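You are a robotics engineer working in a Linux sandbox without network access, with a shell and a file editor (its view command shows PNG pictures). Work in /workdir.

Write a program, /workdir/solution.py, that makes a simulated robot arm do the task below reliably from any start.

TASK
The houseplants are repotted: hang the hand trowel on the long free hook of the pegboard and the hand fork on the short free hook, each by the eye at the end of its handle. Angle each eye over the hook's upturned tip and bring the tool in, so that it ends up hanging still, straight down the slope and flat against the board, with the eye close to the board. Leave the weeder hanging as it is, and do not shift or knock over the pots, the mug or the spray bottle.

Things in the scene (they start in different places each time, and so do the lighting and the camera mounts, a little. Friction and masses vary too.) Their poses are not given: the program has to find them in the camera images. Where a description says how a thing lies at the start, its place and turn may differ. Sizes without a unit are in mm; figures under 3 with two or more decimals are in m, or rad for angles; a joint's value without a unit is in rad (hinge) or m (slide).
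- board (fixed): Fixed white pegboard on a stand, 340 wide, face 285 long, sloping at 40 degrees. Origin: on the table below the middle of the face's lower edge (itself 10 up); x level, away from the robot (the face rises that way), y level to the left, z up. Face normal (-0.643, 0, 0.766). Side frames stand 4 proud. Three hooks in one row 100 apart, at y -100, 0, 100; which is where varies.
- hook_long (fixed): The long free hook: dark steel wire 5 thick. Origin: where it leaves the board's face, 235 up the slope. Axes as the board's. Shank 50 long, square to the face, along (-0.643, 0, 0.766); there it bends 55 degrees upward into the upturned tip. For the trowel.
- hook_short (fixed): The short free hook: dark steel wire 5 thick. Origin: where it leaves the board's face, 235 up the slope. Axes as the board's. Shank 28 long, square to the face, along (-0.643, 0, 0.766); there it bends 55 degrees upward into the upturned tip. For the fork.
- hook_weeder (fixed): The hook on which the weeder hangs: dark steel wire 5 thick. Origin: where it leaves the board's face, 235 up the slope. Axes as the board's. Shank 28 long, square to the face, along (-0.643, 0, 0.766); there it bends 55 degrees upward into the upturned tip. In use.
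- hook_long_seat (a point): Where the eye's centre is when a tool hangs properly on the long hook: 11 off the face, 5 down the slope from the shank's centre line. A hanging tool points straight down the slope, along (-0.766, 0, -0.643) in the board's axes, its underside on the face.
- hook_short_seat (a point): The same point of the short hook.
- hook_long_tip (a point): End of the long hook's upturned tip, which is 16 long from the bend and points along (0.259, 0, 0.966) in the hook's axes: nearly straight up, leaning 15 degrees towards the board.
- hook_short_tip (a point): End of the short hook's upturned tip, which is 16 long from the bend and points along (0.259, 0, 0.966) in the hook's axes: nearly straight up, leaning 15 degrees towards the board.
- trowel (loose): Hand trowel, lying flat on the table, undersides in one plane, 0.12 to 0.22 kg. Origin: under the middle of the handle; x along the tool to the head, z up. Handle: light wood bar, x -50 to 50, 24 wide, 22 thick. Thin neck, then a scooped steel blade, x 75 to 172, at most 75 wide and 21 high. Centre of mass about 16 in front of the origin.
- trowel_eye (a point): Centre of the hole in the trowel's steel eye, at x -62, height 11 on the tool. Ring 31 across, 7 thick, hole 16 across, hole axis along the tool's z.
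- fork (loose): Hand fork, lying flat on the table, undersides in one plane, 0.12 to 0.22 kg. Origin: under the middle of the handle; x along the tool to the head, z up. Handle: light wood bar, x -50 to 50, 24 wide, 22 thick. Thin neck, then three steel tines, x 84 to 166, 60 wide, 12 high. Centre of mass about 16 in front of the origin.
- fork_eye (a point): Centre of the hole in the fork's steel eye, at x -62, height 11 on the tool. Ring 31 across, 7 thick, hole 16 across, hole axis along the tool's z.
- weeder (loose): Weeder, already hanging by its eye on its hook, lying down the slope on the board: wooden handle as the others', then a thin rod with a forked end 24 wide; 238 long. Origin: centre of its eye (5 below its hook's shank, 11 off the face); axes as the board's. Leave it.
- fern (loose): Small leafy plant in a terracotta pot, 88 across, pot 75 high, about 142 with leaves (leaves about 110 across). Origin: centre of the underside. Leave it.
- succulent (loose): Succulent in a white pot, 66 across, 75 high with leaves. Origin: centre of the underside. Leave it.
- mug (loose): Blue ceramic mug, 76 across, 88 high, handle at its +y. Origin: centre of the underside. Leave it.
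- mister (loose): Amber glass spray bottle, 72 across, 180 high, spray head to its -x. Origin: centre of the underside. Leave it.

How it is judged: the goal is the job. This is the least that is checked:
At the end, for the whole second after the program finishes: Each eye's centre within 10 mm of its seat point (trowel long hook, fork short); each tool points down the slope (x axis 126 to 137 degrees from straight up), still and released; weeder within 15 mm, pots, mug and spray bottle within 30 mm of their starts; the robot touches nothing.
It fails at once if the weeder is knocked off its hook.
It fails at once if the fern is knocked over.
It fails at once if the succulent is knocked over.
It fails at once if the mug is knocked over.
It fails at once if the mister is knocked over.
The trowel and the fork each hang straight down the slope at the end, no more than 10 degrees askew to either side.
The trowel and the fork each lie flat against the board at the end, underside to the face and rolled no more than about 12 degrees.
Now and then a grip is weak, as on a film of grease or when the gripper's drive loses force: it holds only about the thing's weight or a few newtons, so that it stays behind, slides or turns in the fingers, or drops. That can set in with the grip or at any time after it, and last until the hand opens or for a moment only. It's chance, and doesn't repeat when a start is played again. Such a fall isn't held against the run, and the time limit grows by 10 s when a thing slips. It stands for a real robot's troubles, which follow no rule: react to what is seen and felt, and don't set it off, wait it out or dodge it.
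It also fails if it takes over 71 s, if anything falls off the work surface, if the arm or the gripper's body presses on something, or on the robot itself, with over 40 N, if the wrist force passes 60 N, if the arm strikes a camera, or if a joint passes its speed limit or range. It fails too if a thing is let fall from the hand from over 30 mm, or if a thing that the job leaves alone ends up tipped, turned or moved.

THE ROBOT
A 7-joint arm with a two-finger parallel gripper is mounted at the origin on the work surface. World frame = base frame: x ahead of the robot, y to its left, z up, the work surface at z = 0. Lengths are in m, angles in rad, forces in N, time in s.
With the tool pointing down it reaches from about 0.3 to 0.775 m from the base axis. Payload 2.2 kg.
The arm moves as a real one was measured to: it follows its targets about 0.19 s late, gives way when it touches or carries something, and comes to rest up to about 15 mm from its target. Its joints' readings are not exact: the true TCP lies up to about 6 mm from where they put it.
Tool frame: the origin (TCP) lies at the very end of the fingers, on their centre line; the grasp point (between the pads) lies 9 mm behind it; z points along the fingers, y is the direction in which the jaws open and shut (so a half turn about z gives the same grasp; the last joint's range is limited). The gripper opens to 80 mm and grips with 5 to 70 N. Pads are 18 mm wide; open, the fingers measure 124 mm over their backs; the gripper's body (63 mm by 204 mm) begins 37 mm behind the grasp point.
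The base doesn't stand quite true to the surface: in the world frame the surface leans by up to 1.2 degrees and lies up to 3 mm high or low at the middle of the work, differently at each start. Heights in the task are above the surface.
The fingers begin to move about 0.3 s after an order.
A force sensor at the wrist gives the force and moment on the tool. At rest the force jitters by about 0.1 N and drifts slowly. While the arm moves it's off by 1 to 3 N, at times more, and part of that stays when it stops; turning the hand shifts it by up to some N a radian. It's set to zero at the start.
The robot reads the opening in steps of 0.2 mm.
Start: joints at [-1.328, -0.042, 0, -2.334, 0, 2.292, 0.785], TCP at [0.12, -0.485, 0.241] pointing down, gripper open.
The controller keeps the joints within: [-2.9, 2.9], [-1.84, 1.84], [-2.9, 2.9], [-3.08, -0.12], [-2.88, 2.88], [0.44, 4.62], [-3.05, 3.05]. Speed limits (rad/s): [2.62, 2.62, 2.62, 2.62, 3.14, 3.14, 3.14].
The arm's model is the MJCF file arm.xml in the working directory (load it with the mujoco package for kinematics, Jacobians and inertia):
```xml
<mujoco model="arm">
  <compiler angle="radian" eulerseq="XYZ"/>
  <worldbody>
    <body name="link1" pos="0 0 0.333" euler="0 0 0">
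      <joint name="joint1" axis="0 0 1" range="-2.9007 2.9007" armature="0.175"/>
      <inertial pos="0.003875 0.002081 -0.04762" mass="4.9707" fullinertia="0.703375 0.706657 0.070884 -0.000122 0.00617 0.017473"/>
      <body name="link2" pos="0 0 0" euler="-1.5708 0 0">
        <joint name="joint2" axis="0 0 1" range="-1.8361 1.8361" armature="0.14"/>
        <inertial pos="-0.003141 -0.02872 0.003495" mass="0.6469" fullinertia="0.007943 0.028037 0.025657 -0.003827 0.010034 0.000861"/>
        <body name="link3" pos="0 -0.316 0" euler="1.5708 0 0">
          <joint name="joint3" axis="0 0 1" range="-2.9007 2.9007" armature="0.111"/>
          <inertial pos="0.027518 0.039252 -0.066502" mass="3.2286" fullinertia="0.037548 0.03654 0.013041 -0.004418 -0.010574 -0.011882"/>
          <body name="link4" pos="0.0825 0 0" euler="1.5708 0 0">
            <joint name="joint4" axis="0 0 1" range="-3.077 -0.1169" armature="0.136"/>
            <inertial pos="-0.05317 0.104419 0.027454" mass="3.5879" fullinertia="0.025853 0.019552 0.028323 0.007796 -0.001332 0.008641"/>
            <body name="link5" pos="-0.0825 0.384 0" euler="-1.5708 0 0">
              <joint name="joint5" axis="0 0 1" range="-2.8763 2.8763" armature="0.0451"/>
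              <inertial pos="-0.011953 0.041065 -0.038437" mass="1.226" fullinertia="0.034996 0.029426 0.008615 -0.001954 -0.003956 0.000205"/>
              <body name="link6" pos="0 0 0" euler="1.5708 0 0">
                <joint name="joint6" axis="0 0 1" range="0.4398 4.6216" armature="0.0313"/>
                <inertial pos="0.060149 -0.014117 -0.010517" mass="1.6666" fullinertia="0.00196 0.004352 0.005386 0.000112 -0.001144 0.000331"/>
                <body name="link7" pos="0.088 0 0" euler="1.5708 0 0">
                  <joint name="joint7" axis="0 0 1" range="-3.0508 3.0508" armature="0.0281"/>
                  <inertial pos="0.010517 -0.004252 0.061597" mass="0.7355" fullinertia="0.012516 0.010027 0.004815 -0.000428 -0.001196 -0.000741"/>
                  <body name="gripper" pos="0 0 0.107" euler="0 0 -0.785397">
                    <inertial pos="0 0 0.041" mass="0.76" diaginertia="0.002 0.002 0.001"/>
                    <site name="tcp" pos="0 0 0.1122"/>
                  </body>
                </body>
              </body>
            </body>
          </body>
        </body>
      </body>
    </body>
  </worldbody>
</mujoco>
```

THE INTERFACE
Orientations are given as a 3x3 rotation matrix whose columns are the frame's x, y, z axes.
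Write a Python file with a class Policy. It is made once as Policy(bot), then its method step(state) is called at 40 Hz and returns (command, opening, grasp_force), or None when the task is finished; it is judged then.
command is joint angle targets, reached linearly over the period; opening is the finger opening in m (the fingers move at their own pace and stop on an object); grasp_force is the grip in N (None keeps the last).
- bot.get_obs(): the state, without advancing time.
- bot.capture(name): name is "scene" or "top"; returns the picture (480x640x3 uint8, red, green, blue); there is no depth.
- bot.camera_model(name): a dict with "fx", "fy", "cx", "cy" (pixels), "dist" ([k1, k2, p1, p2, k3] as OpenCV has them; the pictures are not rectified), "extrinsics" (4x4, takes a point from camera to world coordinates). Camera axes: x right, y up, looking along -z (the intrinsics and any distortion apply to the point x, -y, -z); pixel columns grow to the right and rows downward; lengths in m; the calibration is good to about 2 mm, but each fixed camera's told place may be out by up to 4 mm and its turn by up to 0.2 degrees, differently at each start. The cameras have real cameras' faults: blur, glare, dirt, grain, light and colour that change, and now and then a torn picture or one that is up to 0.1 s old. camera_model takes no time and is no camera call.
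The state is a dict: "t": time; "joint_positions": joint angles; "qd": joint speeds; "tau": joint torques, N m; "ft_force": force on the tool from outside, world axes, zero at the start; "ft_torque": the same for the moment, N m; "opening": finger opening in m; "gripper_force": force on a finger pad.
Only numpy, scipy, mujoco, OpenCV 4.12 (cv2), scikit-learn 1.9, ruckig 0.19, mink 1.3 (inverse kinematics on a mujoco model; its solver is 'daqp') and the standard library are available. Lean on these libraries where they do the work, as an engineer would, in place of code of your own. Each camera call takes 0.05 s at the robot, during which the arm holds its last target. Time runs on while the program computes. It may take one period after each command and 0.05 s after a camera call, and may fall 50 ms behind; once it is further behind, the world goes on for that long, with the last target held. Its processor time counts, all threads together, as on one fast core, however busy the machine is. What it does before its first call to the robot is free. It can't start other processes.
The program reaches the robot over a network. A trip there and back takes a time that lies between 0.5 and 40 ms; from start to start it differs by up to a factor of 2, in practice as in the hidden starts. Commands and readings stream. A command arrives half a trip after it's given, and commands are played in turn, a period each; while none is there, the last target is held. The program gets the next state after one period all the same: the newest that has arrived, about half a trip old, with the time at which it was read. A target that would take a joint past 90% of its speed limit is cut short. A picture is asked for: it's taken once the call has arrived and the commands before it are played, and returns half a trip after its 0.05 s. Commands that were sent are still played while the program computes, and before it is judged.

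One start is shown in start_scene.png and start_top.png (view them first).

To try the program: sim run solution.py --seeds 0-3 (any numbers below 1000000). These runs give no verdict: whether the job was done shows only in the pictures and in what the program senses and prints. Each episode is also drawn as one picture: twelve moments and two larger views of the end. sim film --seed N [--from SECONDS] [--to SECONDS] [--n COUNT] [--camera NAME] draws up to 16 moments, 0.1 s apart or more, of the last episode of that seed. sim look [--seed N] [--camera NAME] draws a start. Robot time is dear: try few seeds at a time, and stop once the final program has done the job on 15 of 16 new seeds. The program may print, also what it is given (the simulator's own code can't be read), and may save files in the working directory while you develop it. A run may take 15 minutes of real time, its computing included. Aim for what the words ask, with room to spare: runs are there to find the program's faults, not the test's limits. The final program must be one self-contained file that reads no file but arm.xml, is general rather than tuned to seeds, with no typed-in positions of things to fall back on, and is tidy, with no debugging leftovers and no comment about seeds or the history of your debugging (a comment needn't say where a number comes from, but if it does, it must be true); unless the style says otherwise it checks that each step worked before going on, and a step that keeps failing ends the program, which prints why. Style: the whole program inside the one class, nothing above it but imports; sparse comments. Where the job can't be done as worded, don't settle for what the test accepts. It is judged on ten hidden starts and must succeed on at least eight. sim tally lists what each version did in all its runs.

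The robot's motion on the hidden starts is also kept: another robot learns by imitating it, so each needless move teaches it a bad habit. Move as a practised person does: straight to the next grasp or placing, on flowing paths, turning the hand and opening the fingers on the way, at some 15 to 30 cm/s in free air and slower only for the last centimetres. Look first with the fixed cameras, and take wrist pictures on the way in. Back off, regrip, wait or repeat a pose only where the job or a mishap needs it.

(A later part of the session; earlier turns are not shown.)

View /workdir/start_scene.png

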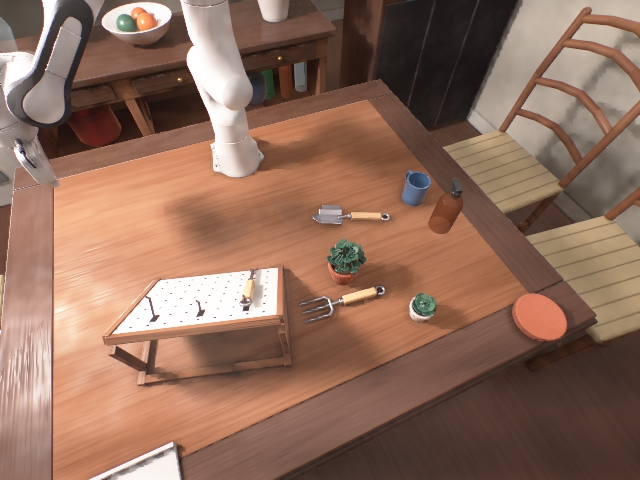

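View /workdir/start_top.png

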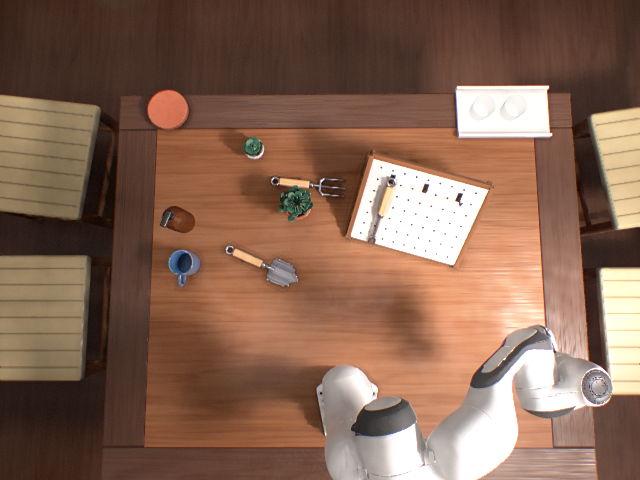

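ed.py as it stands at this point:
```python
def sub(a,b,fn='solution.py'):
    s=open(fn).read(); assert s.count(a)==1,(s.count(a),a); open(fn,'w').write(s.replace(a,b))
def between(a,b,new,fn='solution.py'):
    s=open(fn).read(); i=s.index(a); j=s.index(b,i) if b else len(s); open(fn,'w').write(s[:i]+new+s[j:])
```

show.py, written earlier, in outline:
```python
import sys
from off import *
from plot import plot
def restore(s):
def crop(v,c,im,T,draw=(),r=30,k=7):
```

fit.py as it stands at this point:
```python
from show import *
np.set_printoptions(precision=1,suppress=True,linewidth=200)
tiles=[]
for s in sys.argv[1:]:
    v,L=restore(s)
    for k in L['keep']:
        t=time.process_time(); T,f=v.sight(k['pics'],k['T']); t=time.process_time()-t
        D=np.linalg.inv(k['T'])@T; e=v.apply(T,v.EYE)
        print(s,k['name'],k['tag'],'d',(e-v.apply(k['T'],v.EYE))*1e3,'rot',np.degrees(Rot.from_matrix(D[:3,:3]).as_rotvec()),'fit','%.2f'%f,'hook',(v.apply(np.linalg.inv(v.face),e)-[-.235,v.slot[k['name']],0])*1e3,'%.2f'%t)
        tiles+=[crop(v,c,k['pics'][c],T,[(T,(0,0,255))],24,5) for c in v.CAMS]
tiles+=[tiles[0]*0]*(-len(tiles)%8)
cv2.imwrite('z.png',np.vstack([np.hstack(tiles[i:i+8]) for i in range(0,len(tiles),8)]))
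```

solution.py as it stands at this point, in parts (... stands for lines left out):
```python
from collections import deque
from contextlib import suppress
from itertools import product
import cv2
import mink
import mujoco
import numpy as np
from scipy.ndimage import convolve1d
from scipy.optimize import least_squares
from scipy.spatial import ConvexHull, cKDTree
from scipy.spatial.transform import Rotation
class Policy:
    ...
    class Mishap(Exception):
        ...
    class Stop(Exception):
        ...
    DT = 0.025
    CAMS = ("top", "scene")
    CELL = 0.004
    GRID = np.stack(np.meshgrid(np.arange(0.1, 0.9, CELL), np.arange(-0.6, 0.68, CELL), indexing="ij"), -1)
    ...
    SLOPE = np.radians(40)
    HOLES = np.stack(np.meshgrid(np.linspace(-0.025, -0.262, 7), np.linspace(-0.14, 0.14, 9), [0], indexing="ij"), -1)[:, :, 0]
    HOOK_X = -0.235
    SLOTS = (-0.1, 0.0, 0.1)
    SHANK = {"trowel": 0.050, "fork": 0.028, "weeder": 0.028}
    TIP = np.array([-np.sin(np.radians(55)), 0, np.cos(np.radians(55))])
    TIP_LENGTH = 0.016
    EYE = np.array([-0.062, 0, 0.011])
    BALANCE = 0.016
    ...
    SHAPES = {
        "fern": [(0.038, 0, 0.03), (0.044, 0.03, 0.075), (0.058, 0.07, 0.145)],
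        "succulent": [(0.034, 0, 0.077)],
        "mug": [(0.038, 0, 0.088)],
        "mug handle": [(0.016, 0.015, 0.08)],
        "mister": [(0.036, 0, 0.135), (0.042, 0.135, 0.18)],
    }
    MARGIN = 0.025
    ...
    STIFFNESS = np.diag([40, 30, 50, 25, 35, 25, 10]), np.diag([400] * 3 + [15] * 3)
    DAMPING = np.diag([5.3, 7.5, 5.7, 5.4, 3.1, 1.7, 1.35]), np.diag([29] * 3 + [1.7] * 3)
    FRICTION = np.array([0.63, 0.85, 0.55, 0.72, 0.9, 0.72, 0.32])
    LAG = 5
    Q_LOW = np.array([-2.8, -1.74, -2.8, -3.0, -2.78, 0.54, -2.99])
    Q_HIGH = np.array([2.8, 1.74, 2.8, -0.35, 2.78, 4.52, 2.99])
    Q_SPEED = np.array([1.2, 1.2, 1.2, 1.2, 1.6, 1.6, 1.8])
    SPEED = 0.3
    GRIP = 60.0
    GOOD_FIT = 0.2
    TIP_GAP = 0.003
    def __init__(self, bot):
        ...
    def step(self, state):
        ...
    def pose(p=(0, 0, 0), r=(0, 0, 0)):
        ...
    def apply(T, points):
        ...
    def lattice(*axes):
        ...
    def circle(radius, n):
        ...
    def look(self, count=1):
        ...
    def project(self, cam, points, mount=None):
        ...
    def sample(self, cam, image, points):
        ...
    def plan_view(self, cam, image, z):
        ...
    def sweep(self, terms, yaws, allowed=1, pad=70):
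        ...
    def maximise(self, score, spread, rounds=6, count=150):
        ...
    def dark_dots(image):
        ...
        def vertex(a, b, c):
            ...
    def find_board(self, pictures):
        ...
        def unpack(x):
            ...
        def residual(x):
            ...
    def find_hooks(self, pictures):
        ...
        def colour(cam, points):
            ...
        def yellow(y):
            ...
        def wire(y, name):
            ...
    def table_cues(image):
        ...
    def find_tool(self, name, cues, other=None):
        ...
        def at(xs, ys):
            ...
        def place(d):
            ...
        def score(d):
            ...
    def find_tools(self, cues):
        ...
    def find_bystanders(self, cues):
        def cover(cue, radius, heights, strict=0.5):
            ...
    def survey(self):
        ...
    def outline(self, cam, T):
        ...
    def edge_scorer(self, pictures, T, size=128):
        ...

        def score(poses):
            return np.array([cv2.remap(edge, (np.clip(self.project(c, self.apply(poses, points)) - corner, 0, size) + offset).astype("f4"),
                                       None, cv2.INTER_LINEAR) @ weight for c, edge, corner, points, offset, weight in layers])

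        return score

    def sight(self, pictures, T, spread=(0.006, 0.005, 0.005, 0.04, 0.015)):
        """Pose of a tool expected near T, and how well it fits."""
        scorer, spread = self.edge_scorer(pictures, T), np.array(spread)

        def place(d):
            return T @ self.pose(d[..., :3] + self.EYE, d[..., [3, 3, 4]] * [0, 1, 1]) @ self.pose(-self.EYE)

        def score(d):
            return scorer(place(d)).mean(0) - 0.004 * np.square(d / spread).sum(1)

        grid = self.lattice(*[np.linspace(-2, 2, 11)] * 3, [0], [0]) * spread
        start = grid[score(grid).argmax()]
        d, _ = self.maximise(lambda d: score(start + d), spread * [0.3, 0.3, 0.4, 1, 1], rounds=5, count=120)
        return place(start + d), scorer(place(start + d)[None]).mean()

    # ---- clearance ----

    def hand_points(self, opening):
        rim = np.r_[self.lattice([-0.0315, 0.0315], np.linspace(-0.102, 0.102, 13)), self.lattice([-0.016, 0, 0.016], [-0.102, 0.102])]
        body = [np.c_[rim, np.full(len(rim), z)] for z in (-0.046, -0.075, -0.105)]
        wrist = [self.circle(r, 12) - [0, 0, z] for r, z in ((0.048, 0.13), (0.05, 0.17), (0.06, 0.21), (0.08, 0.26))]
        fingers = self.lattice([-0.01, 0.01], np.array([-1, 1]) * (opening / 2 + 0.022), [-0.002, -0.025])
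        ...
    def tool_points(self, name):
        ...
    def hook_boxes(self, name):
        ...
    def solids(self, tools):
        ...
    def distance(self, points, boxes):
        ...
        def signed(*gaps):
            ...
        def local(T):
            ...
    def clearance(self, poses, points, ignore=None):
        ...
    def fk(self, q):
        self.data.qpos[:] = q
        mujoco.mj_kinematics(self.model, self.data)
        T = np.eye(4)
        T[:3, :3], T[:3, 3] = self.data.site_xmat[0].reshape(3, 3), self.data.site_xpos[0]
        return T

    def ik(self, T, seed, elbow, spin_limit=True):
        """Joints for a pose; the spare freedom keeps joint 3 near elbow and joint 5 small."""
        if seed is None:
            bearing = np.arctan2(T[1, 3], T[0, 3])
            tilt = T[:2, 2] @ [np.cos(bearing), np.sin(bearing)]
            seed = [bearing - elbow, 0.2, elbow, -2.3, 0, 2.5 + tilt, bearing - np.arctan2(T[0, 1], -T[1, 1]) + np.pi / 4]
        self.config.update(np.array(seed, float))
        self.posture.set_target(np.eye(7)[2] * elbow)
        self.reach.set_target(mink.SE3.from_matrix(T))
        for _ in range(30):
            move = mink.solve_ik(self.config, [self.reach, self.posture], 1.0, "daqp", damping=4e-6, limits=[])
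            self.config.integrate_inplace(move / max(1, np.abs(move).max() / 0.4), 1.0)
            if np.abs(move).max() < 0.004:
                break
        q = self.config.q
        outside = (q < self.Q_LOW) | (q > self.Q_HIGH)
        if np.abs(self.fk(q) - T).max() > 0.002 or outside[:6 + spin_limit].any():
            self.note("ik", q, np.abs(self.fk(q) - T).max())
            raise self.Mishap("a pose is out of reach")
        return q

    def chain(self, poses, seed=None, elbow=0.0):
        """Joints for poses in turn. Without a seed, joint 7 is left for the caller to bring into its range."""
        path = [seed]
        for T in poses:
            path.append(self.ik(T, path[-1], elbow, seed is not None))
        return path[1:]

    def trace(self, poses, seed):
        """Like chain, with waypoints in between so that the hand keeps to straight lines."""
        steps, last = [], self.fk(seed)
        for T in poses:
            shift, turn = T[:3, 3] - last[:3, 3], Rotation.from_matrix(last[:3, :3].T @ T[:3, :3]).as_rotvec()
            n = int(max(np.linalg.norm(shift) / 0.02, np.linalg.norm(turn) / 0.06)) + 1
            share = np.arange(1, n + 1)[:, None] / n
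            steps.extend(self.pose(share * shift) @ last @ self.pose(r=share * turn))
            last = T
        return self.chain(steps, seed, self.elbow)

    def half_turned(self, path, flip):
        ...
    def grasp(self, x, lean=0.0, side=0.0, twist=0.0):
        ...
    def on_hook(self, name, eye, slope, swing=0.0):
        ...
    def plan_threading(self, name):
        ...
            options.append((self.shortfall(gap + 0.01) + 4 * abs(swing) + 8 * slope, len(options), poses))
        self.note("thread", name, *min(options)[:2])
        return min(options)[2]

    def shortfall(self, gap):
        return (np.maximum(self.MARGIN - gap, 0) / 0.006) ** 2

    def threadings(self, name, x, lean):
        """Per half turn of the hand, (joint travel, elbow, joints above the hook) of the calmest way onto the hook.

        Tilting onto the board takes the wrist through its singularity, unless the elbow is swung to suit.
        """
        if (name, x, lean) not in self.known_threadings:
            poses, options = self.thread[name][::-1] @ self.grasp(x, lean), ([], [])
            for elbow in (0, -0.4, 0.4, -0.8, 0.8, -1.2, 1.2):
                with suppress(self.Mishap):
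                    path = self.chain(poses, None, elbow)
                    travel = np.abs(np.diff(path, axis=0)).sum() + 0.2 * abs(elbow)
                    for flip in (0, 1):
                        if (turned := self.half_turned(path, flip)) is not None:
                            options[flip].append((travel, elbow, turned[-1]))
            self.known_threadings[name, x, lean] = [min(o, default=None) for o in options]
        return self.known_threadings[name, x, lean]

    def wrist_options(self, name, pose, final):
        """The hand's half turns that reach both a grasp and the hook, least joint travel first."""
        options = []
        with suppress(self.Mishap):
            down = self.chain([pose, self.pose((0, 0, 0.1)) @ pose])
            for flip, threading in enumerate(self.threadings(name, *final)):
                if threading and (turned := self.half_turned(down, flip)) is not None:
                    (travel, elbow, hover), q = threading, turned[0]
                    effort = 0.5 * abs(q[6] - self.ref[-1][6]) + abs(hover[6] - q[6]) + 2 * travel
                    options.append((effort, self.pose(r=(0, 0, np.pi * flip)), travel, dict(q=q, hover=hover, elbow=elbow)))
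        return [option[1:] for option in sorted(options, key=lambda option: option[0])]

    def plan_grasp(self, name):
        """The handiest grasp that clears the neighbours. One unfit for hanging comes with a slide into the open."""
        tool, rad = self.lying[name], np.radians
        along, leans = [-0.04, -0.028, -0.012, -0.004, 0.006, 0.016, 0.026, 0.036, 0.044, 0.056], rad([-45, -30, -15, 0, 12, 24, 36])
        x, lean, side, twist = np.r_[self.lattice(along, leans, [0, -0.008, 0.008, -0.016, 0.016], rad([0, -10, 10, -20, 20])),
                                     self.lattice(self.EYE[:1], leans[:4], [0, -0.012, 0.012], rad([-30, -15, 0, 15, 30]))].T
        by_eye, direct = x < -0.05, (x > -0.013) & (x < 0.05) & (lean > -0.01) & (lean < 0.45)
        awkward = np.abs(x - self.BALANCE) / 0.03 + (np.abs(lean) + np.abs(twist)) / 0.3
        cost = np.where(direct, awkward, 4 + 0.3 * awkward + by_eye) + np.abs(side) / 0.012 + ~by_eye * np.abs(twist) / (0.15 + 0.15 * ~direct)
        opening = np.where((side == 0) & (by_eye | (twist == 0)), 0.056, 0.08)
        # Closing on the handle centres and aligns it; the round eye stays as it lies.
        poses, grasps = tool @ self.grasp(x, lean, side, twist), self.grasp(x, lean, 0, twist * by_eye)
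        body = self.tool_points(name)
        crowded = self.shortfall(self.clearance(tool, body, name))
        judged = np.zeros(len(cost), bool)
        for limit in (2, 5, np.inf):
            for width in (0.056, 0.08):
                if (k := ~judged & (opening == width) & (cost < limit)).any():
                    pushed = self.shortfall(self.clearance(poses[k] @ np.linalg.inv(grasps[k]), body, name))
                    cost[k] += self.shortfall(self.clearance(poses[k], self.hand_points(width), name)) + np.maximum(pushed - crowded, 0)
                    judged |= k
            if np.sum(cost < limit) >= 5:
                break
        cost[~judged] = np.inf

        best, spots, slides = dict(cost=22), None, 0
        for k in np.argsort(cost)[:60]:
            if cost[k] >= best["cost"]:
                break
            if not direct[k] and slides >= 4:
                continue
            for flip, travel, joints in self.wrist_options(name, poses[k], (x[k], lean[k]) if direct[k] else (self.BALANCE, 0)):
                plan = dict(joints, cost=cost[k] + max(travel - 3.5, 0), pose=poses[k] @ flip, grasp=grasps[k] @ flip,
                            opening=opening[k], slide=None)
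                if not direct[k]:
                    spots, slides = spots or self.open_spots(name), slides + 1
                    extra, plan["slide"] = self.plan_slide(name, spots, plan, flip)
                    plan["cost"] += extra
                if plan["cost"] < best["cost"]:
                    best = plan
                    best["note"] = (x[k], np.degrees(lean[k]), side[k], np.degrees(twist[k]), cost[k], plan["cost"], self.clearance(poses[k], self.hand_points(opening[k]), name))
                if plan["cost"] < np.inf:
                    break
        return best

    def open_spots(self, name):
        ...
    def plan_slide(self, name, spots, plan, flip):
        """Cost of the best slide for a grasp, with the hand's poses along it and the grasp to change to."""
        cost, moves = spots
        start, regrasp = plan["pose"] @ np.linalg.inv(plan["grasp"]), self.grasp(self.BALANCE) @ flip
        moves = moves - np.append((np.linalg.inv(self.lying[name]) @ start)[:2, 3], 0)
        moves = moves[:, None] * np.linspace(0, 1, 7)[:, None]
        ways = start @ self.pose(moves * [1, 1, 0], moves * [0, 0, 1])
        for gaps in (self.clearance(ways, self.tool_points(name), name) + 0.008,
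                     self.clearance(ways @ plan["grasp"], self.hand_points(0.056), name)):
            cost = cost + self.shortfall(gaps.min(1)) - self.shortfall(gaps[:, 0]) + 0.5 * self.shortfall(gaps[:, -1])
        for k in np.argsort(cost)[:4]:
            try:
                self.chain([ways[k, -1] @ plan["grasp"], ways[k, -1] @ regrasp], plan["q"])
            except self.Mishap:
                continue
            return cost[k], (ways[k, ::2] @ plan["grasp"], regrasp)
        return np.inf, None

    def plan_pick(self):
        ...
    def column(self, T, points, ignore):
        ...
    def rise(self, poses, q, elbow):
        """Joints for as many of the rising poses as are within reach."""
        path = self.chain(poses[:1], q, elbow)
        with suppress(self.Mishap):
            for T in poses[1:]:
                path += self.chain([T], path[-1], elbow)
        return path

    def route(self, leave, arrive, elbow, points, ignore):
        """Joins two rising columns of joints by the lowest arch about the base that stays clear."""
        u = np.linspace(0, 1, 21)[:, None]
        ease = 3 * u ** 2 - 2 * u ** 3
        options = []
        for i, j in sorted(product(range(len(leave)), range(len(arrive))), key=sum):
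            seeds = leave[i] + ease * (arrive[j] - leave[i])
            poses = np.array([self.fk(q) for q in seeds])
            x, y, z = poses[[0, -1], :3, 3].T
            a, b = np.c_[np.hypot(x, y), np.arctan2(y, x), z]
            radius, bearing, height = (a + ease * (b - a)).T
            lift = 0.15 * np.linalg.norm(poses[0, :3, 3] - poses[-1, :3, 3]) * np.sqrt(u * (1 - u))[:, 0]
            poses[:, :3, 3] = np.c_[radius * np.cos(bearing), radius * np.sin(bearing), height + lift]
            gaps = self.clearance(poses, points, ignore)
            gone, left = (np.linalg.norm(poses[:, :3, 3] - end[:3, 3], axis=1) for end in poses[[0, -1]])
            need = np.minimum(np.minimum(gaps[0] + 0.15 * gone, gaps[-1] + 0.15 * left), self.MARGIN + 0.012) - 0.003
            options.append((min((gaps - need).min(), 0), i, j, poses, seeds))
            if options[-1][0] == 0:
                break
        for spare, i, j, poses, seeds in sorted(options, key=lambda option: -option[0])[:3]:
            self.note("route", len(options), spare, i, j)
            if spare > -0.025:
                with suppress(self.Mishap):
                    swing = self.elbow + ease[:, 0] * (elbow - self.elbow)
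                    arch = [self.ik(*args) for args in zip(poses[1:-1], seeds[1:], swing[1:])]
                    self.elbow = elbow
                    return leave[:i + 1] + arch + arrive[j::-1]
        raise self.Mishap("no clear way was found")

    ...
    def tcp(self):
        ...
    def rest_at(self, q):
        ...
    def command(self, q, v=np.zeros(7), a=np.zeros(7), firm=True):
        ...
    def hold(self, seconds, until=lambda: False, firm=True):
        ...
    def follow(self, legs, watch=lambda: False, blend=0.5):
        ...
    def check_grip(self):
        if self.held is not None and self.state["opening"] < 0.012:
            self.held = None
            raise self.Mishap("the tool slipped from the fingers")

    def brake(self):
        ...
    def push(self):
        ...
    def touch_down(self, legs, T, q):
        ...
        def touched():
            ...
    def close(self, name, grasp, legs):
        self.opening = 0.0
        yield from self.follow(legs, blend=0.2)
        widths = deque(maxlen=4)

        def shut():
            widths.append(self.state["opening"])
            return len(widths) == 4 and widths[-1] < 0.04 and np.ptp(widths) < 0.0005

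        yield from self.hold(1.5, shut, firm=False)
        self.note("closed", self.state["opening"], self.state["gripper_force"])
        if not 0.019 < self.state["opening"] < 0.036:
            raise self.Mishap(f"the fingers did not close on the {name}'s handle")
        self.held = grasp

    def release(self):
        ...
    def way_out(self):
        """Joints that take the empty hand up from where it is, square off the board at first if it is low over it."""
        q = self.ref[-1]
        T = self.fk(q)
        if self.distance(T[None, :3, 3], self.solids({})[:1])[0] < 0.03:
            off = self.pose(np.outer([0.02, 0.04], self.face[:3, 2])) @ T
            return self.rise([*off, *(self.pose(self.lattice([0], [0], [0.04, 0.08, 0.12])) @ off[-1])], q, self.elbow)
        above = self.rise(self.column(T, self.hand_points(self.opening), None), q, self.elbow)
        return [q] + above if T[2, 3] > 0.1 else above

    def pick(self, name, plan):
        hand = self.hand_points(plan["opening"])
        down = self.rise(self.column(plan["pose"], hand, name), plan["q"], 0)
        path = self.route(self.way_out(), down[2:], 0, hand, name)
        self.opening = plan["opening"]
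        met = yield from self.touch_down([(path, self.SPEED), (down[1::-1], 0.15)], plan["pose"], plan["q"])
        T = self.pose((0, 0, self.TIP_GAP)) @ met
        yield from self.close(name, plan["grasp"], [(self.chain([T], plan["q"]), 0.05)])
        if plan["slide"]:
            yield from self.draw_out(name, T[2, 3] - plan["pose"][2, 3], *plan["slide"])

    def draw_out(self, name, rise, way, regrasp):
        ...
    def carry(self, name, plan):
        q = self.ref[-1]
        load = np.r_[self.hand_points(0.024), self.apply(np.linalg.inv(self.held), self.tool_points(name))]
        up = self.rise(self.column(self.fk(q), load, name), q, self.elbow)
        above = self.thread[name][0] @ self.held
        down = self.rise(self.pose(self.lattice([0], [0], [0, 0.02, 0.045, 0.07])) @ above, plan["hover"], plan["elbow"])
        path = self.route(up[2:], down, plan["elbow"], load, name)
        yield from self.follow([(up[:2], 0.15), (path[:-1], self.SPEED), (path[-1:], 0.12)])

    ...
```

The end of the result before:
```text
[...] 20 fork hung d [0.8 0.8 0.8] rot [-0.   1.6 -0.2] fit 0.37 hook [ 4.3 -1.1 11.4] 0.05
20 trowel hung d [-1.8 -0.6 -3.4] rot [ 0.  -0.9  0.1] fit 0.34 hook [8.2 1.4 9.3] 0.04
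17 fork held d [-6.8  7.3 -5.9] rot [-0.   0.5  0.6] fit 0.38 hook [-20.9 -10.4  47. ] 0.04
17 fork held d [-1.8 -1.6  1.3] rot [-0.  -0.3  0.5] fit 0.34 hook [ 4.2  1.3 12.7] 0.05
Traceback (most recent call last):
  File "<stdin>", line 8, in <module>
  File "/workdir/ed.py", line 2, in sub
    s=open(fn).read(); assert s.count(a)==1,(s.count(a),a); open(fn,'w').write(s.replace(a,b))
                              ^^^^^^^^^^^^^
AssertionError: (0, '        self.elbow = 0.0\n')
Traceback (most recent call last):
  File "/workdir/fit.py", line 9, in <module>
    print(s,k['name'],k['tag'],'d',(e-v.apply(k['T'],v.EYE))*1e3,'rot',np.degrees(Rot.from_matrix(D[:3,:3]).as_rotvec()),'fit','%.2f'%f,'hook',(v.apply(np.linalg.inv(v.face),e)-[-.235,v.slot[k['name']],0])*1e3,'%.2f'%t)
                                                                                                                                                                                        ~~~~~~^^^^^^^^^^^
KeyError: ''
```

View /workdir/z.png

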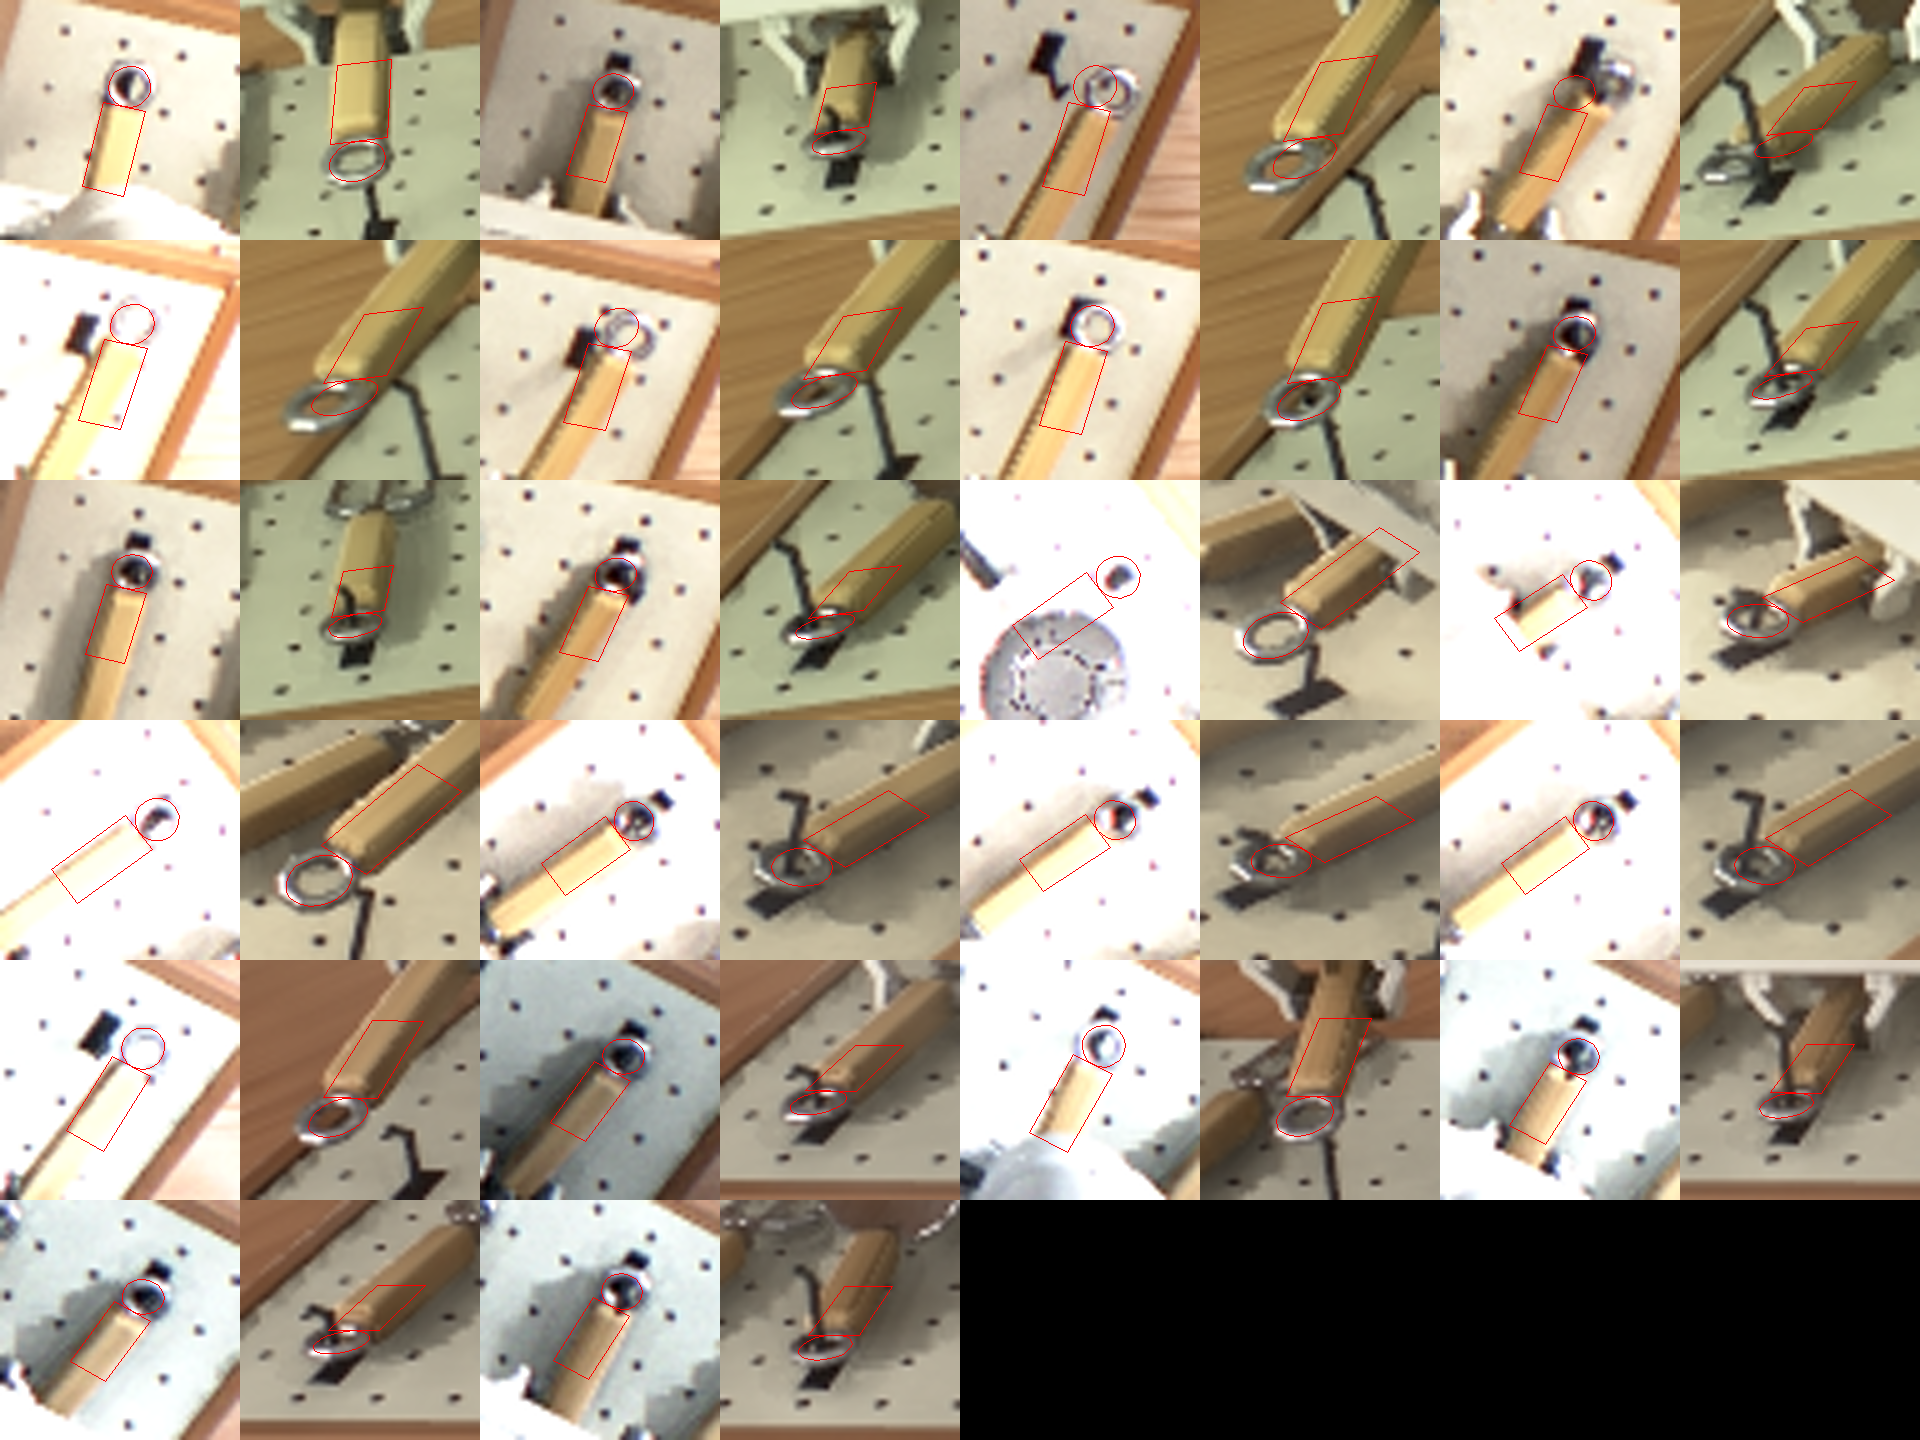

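```bash
cd /workdir; cat > e1.py <<'E'
from ed import *
between('    def ik(self','    def trace','''    def solve(self, T, seed, frame, posture, target):
        self.config.update(np.array(seed, float))
        frame.set_target(mink.SE3.from_matrix(T))
        posture.set_target(target)
        for _ in range(30):
            move = mink.solve_ik(self.config, [frame, posture], 1.0, "daqp", damping=4e-6, limits=[])
            self.config.integrate_inplace(move / max(1, np.abs(move).max() / 0.4), 1.0)
            if np.abs(move).max() < 0.005:
                break
        q = self.config.q
        miss = np.abs(self.fk(q) - T)
        if miss[:3, 3].max() > 0.002 or miss.max() > 0.15 or np.any(((q < self.Q_LOW) | (q > self.Q_HIGH))[:6]):
            self.note("ik", q, miss.max())
            raise self.Mishap("a pose is out of reach")
        return q

    def ik(self, T, elbow=0.0):
        """Joints for a pose, with joint 3 near elbow. Joint 7 is left for half_turned to bring into its range."""
        bearing = np.arctan2(T[1, 3], T[0, 3])
        tilt = T[:2, 2] @ [np.cos(bearing), np.sin(bearing)]
        seed = [bearing - elbow, 0.2, elbow, -2.3, 0, 2.5 + tilt, bearing - np.arctan2(T[0, 1], -T[1, 1]) + np.pi / 4]
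        return self.solve(T, seed, self.exact, self.posture, np.eye(7)[2] * elbow)

    def chain(self, poses, q, spin_limit=True):
        """Joints for poses in turn, each near the one before."""
        path = []
        for T in poses:
            q = self.solve(T, q, self.loose, self.calm, q)
            if spin_limit and abs(q[6]) > self.Q_HIGH[6]:
                raise self.Mishap("the wrist cannot turn far enough")
            path.append(q)
        return path

''')
sub('def trace(self, poses, seed):','def trace(self, poses, q, spin_limit=True):')
sub('steps, last = [], self.fk(seed)','steps, last = [], self.fk(q)')
sub('return self.chain(steps, seed, self.elbow)','return self.chain(steps, q, spin_limit)')
between('    def threadings','    def plan_grasp','''    def threadings(self, name, x, lean):
        """Per half turn of the hand, the effort and first joints of the calmest way onto the hook.

        Tilting onto the board takes the wrist through its singularity, unless the elbow is swung to suit.
        """
        if (name, x, lean) not in self.known_threadings:
            poses, options = self.thread[name] @ self.grasp(x, lean), ([], [])
            for elbow in (0, -0.35, 0.35, -0.7, 0.7, -1.1, 1.1):
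                with suppress(self.Mishap):
                    path = [self.ik(poses[0], elbow)]
                    path += self.trace(poses[1:], path[0], spin_limit=False)
                    roll = np.abs(self.fk(path[-1]) - poses[-1]).max()
                    effort = np.abs(np.diff(path, axis=0)).sum() + 0.3 * abs(elbow) + 40 * roll
                    for flip in (0, 1):
                        if (turned := self.half_turned(path, flip)) is not None:
                            options[flip].append((effort, elbow, turned[0]))
            self.known_threadings[name, x, lean] = [min(o, default=None) for o in options]
        return self.known_threadings[name, x, lean]

    def wrist_options(self, name, pose, final):
        """The hand's half turns that reach both a grasp and the hook, least joint travel first."""
        options = []
        with suppress(self.Mishap):
            down = [self.ik(pose)]
            down += self.trace([self.pose((0, 0, 0.1)) @ pose], down[0], spin_limit=False)
            for flip, threading in enumerate(self.threadings(name, *final)):
                if threading and (turned := self.half_turned(down, flip)) is not None:
                    (effort, _, hover), q = threading, turned[0]
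                    travel = 0.5 * abs(q[6] - self.ref[-1][6]) + abs(hover[6] - q[6]) + 2 * effort
                    options.append((travel, self.pose(r=(0, 0, np.pi * flip)), effort, q, hover))
        return [option[1:] for option in sorted(options, key=lambda option: option[0])]

''')
sub('for flip, travel, joints in','for flip, effort, q, hover in')
sub('''dict(joints, cost=cost[k] + max(travel - 3.5, 0), pose=poses[k] @ flip, grasp=grasps[k] @ flip,
                            opening''','''dict(cost=cost[k] + max(effort - 3.5, 0), pose=poses[k] @ flip, grasp=grasps[k] @ flip,
                            q=q, hover=hover, opening''')
sub('self.chain([ways[k, -1] @ plan["grasp"], ways[k, -1] @ regrasp], plan["q"])','self.trace([ways[k, -1] @ plan["grasp"], ways[k, -1] @ regrasp], plan["q"])')
between('    def rise','    def route','''    def rise(self, poses, q):
        """Joints for as many of the rising poses as are within reach."""
        path = self.chain(poses[:1], q)
        with suppress(self.Mishap):
            for T in poses[1:]:
                path += self.chain([T], path[-1])
        return path

''')
sub('def route(self, leave, arrive, elbow,','def route(self, leave, arrive,')
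between('                    swing = self.elbow','                    return leave[:i + 1]','''                    arch = [self.solve(T, q, self.loose, self.calm, q) for T, q in zip(poses[1:-1], seeds[1:])]\n''')
sub('(gaps - need).min()','(gaps - np.maximum(need, 0.004)).min()')
s=open('solution.py').read()
for a,b in(('@ off[-1])], q, self.elbow)','@ off[-1])], q)'),('None), q, self.elbow)','None), q)'),('plan["q"], 0)','plan["q"])'),('down[2:], 0, hand','down[2:], hand'),('name), q, self.elbow)','name), q)'),(', plan["hover"], plan["elbow"])',', plan["hover"])'),('down, plan["elbow"], load','down, load'),('["opening"] < 0.012','["opening"] < 0.004'),('0.019 < self.state["opening"] < 0.036','0.006 < self.state["opening"] < 0.036')):
    assert a in s,a; s=s.replace(a,b)
open('solution.py','w').write(s)
between('    def sight(','    # ---- clearance','''    def sight(self, pictures, T, pivot, spread):
        """Pose and fit of a tool expected at T, give or take spread: x, y, z, and pitch and yaw about the pivot."""
        scorer, spread = self.edge_scorer(pictures, T), np.array(spread)

        def place(d):
            return T @ self.pose(d[..., :3] + pivot, d[..., [3, 3, 4]] * [0, 1, 1]) @ self.pose(-pivot)

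        def score(d):
            return scorer(place(d)).mean(0) - 0.004 * np.square(d / spread).sum(1)

        steps = np.array([0.003, 0.003, 0.003, 1, 0.06])
        grid = self.lattice(*[np.arange(-n, n + 1) for n in np.rint(2 * spread / steps)]) * steps
        T = place(grid[score(grid).argmax()])
        # Refined about the eye, where the pictures pin the tool best.
        pivot, spread = self.EYE, np.array([0.01, 0.01, 0.01, spread[3], 0.1])
        d, _ = self.maximise(score, [0.0018, 0.0018, 0.0025, spread[3], 0.04], rounds=5, count=120)
        return place(d), scorer(place(d)[None]).mean()

''')
sub("v.sight(k['pics'],k['T'])","v.sight(k['pics'],k['T'],*((v.EYE,(.004,.004,.003,.03,.09)) if k['held'] is None else (v.apply(k['held'],np.array([0,0,-.009])),(.006,.005,.005,.04,.1))))",'fit.py')
sub("    for k in L['keep']:\n","    for k in L['keep']:\n        if not k['name']: continue\n",'fit.py')
E
python e1.py && python fit.py 23 20 17 19
```

View /workdir/z.png

```text
23 fork held d [-2.   3.1 -2.8] rot [ 0.  -0.3  0.5] fit 0.40 hook [-26.8  -1.7  49.3] 0.08
23 fork held d [-1.4 -0.5  1.7] rot [0.  0.2 1. ] fit 0.37 hook [ 3.7  0.2 13.1] 0.09
23 trowel held d [-10.4 -21.5  -5. ] rot [  0.    0.5 -11. ] fit 0.37 hook [-20.9  20.4  69.6] 0.09
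23 trowel held d [ -3.3 -11.8  -1.2] rot [  0.    0.5 -14.8] fit 0.34 hook [ 5.9 14.3 11.3] 0.09
23 trowel held d [  5.9 -12.5   0.1] rot [-0.1 -1.5 -8.7] fit 0.28 hook [-52.9   1.9  73.4] 0.09
23 trowel held d [ -4.5 -11.6  -8.1] rot [ -0.   -0.2 -10.7] fit 0.36 hook [-44.2   1.4  62. ] 0.09
23 trowel held d [5.3 3.1 3.4] rot [-0.  -0.4 -6.2] fit 0.38 hook [-33.9 -10.3  68. ] 0.09
23 trowel held d [-2.5 -2.5  2.4] rot [-0.  -0.6 -7. ] fit 0.34 hook [ 2.8  1.7 13.2] 0.09
23 fork hung d [-0.3  0.1 -1.2] rot [-0.   0.1  1.4] fit 0.38 hook [ 6.1 -0.  10.3] 0.05
23 trowel hung d [-0.5 -0.9 -1.1] rot [  0.    0.2 -12.1] fit 0.37 hook [ 6.   0.9 10.4] 0.05
20 fork held d [-10.6 -12.9  -2.1] rot [-0.  -0.3 -6.1] fit 0.33 hook [-25.4  16.8  48.9] 0.08
20 fork held d [-1.2 -2.7  1.1] rot [-0.  -0.  -4.4] fit 0.37 hook [ 2.7  2.4 11.9] 0.08
20 trowel held d [1.  5.9 0.6] rot [-0.   0.4  3.2] fit 0.33 hook [-28.3  -5.   72.8] 0.08
20 trowel held d [1.6 0.7 3. ] rot [ 0.  -0.7  5.2] fit 0.33 hook [ 0.  -0.9 13.8] 0.07
20 fork hung d [-0.1 -0.1  1. ] rot [ 0.   0.6 -4.7] fit 0.38 hook [ 4.3  0.2 11.8] 0.05
20 trowel hung d [-2.4  1.1 -3.7] rot [ 0.  -0.4  5.7] fit 0.35 hook [9.4 0.1 9.9] 0.05
17 fork held d [-7.3  7.8 -6.7] rot [-0.   0.4  2.3] fit 0.39 hook [-20.  -10.9  46.7] 0.07
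17 fork held d [-1.7  0.4  2.3] rot [ 0.  -0.4  3.5] fit 0.34 hook [ 3.3 -0.6 13.1] 0.07
19 trowel held d [ 0.3  2.9 -4.7] rot [-0.   0.4  2.3] fit 0.34 hook [-26.4   0.5  68. ] 0.09
19 trowel held d [-4.7 -2.8 -2.2] rot [-0.  -0.  -3.6] fit 0.36 hook [5.2 5.9 8. ] 0.06
19 fork held d [-1.4  6.7 -3.9] rot [-0.  -0.3 -0.5] fit 0.35 hook [-21.1   0.7  49.3] 0.07
19 fork held d [-4.4 -3.3  0. ] rot [-0.  -0.1 -2. ] fit 0.36 hook [ 2.7  7.2 10.5] 0.07
19 trowel hung d [-0.7 -1.2 -3.1] rot [0.  0.1 0.5] fit 0.39 hook [6.5 1.2 8.2] 0.05
19 fork hung d [-0.4  1.  -2.2] rot [-0.   0.1  3.4] fit 0.37 hook [ 7.2 -0.1 10. ] 0.05
```

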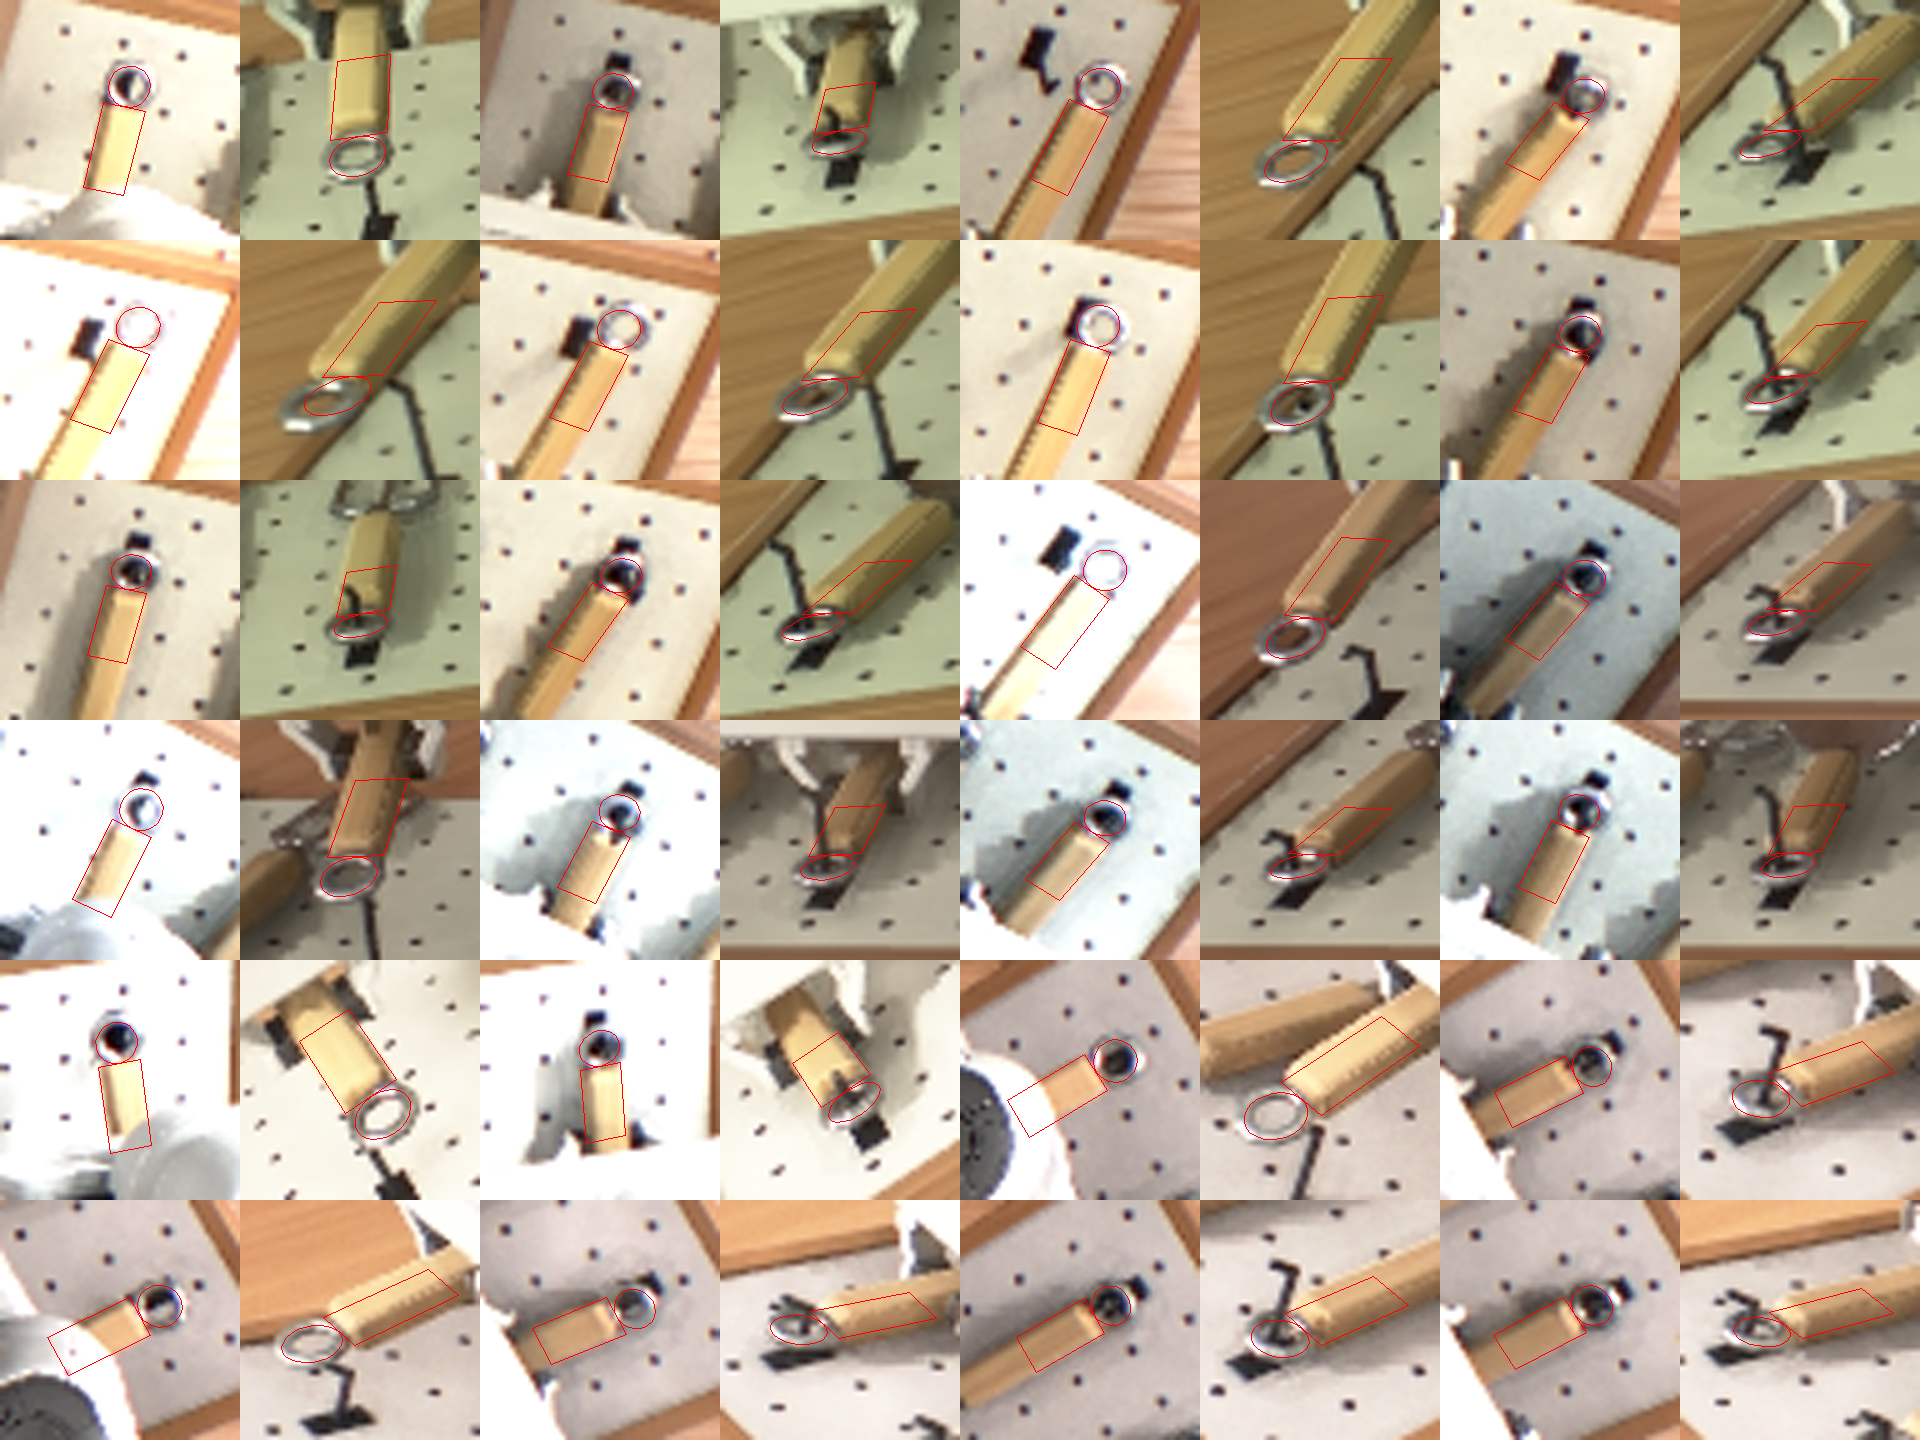

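```bash
cd /workdir; cat > rub.py <<'E'
from show import *
pan=[]
for s in sys.argv[1:]:
    v,L=restore(s); S=L['steps']; t=np.array([x[0]['t'] for x in S])
    for n in('trowel','fork'):
        K=[k for k in L['keep'] if k['name']==n and k['tag']=='held']
        if len(K)<2: continue
        i=np.searchsorted(t,K[0]['t'])+1; W=S[i:i+110]; W+=[W[-1]]*(110-len(W))
        M=np.array([x[0]['ft_torque'] for x in W])@v.face[:3,:3]; F=np.array([x[0]['ft_force'] for x in W])@v.face[:3,:3]
        h=[v.at_hook(n,v.fk(x[0]['joint_positions'])@np.linalg.inv(K[1]['held']))[0][2]-v.SHANK[n] for x in W]
        pan.append((s+n,np.c_[(M-M[:5].mean(0))*10,np.array(h)*200,(F-F[:5].mean(0))[:,1]],-5,5))
t=np.arange(110)*.025; ims=[]
for k in(0,1): plot(t,pan[k::2][:len(pan)//2],'z.png',900,200); ims.append(cv2.imread('z.png'))
cv2.imwrite('z.png',np.hstack(ims))
E
python rub.py 16 18 19 20
```

View /workdir/z.png

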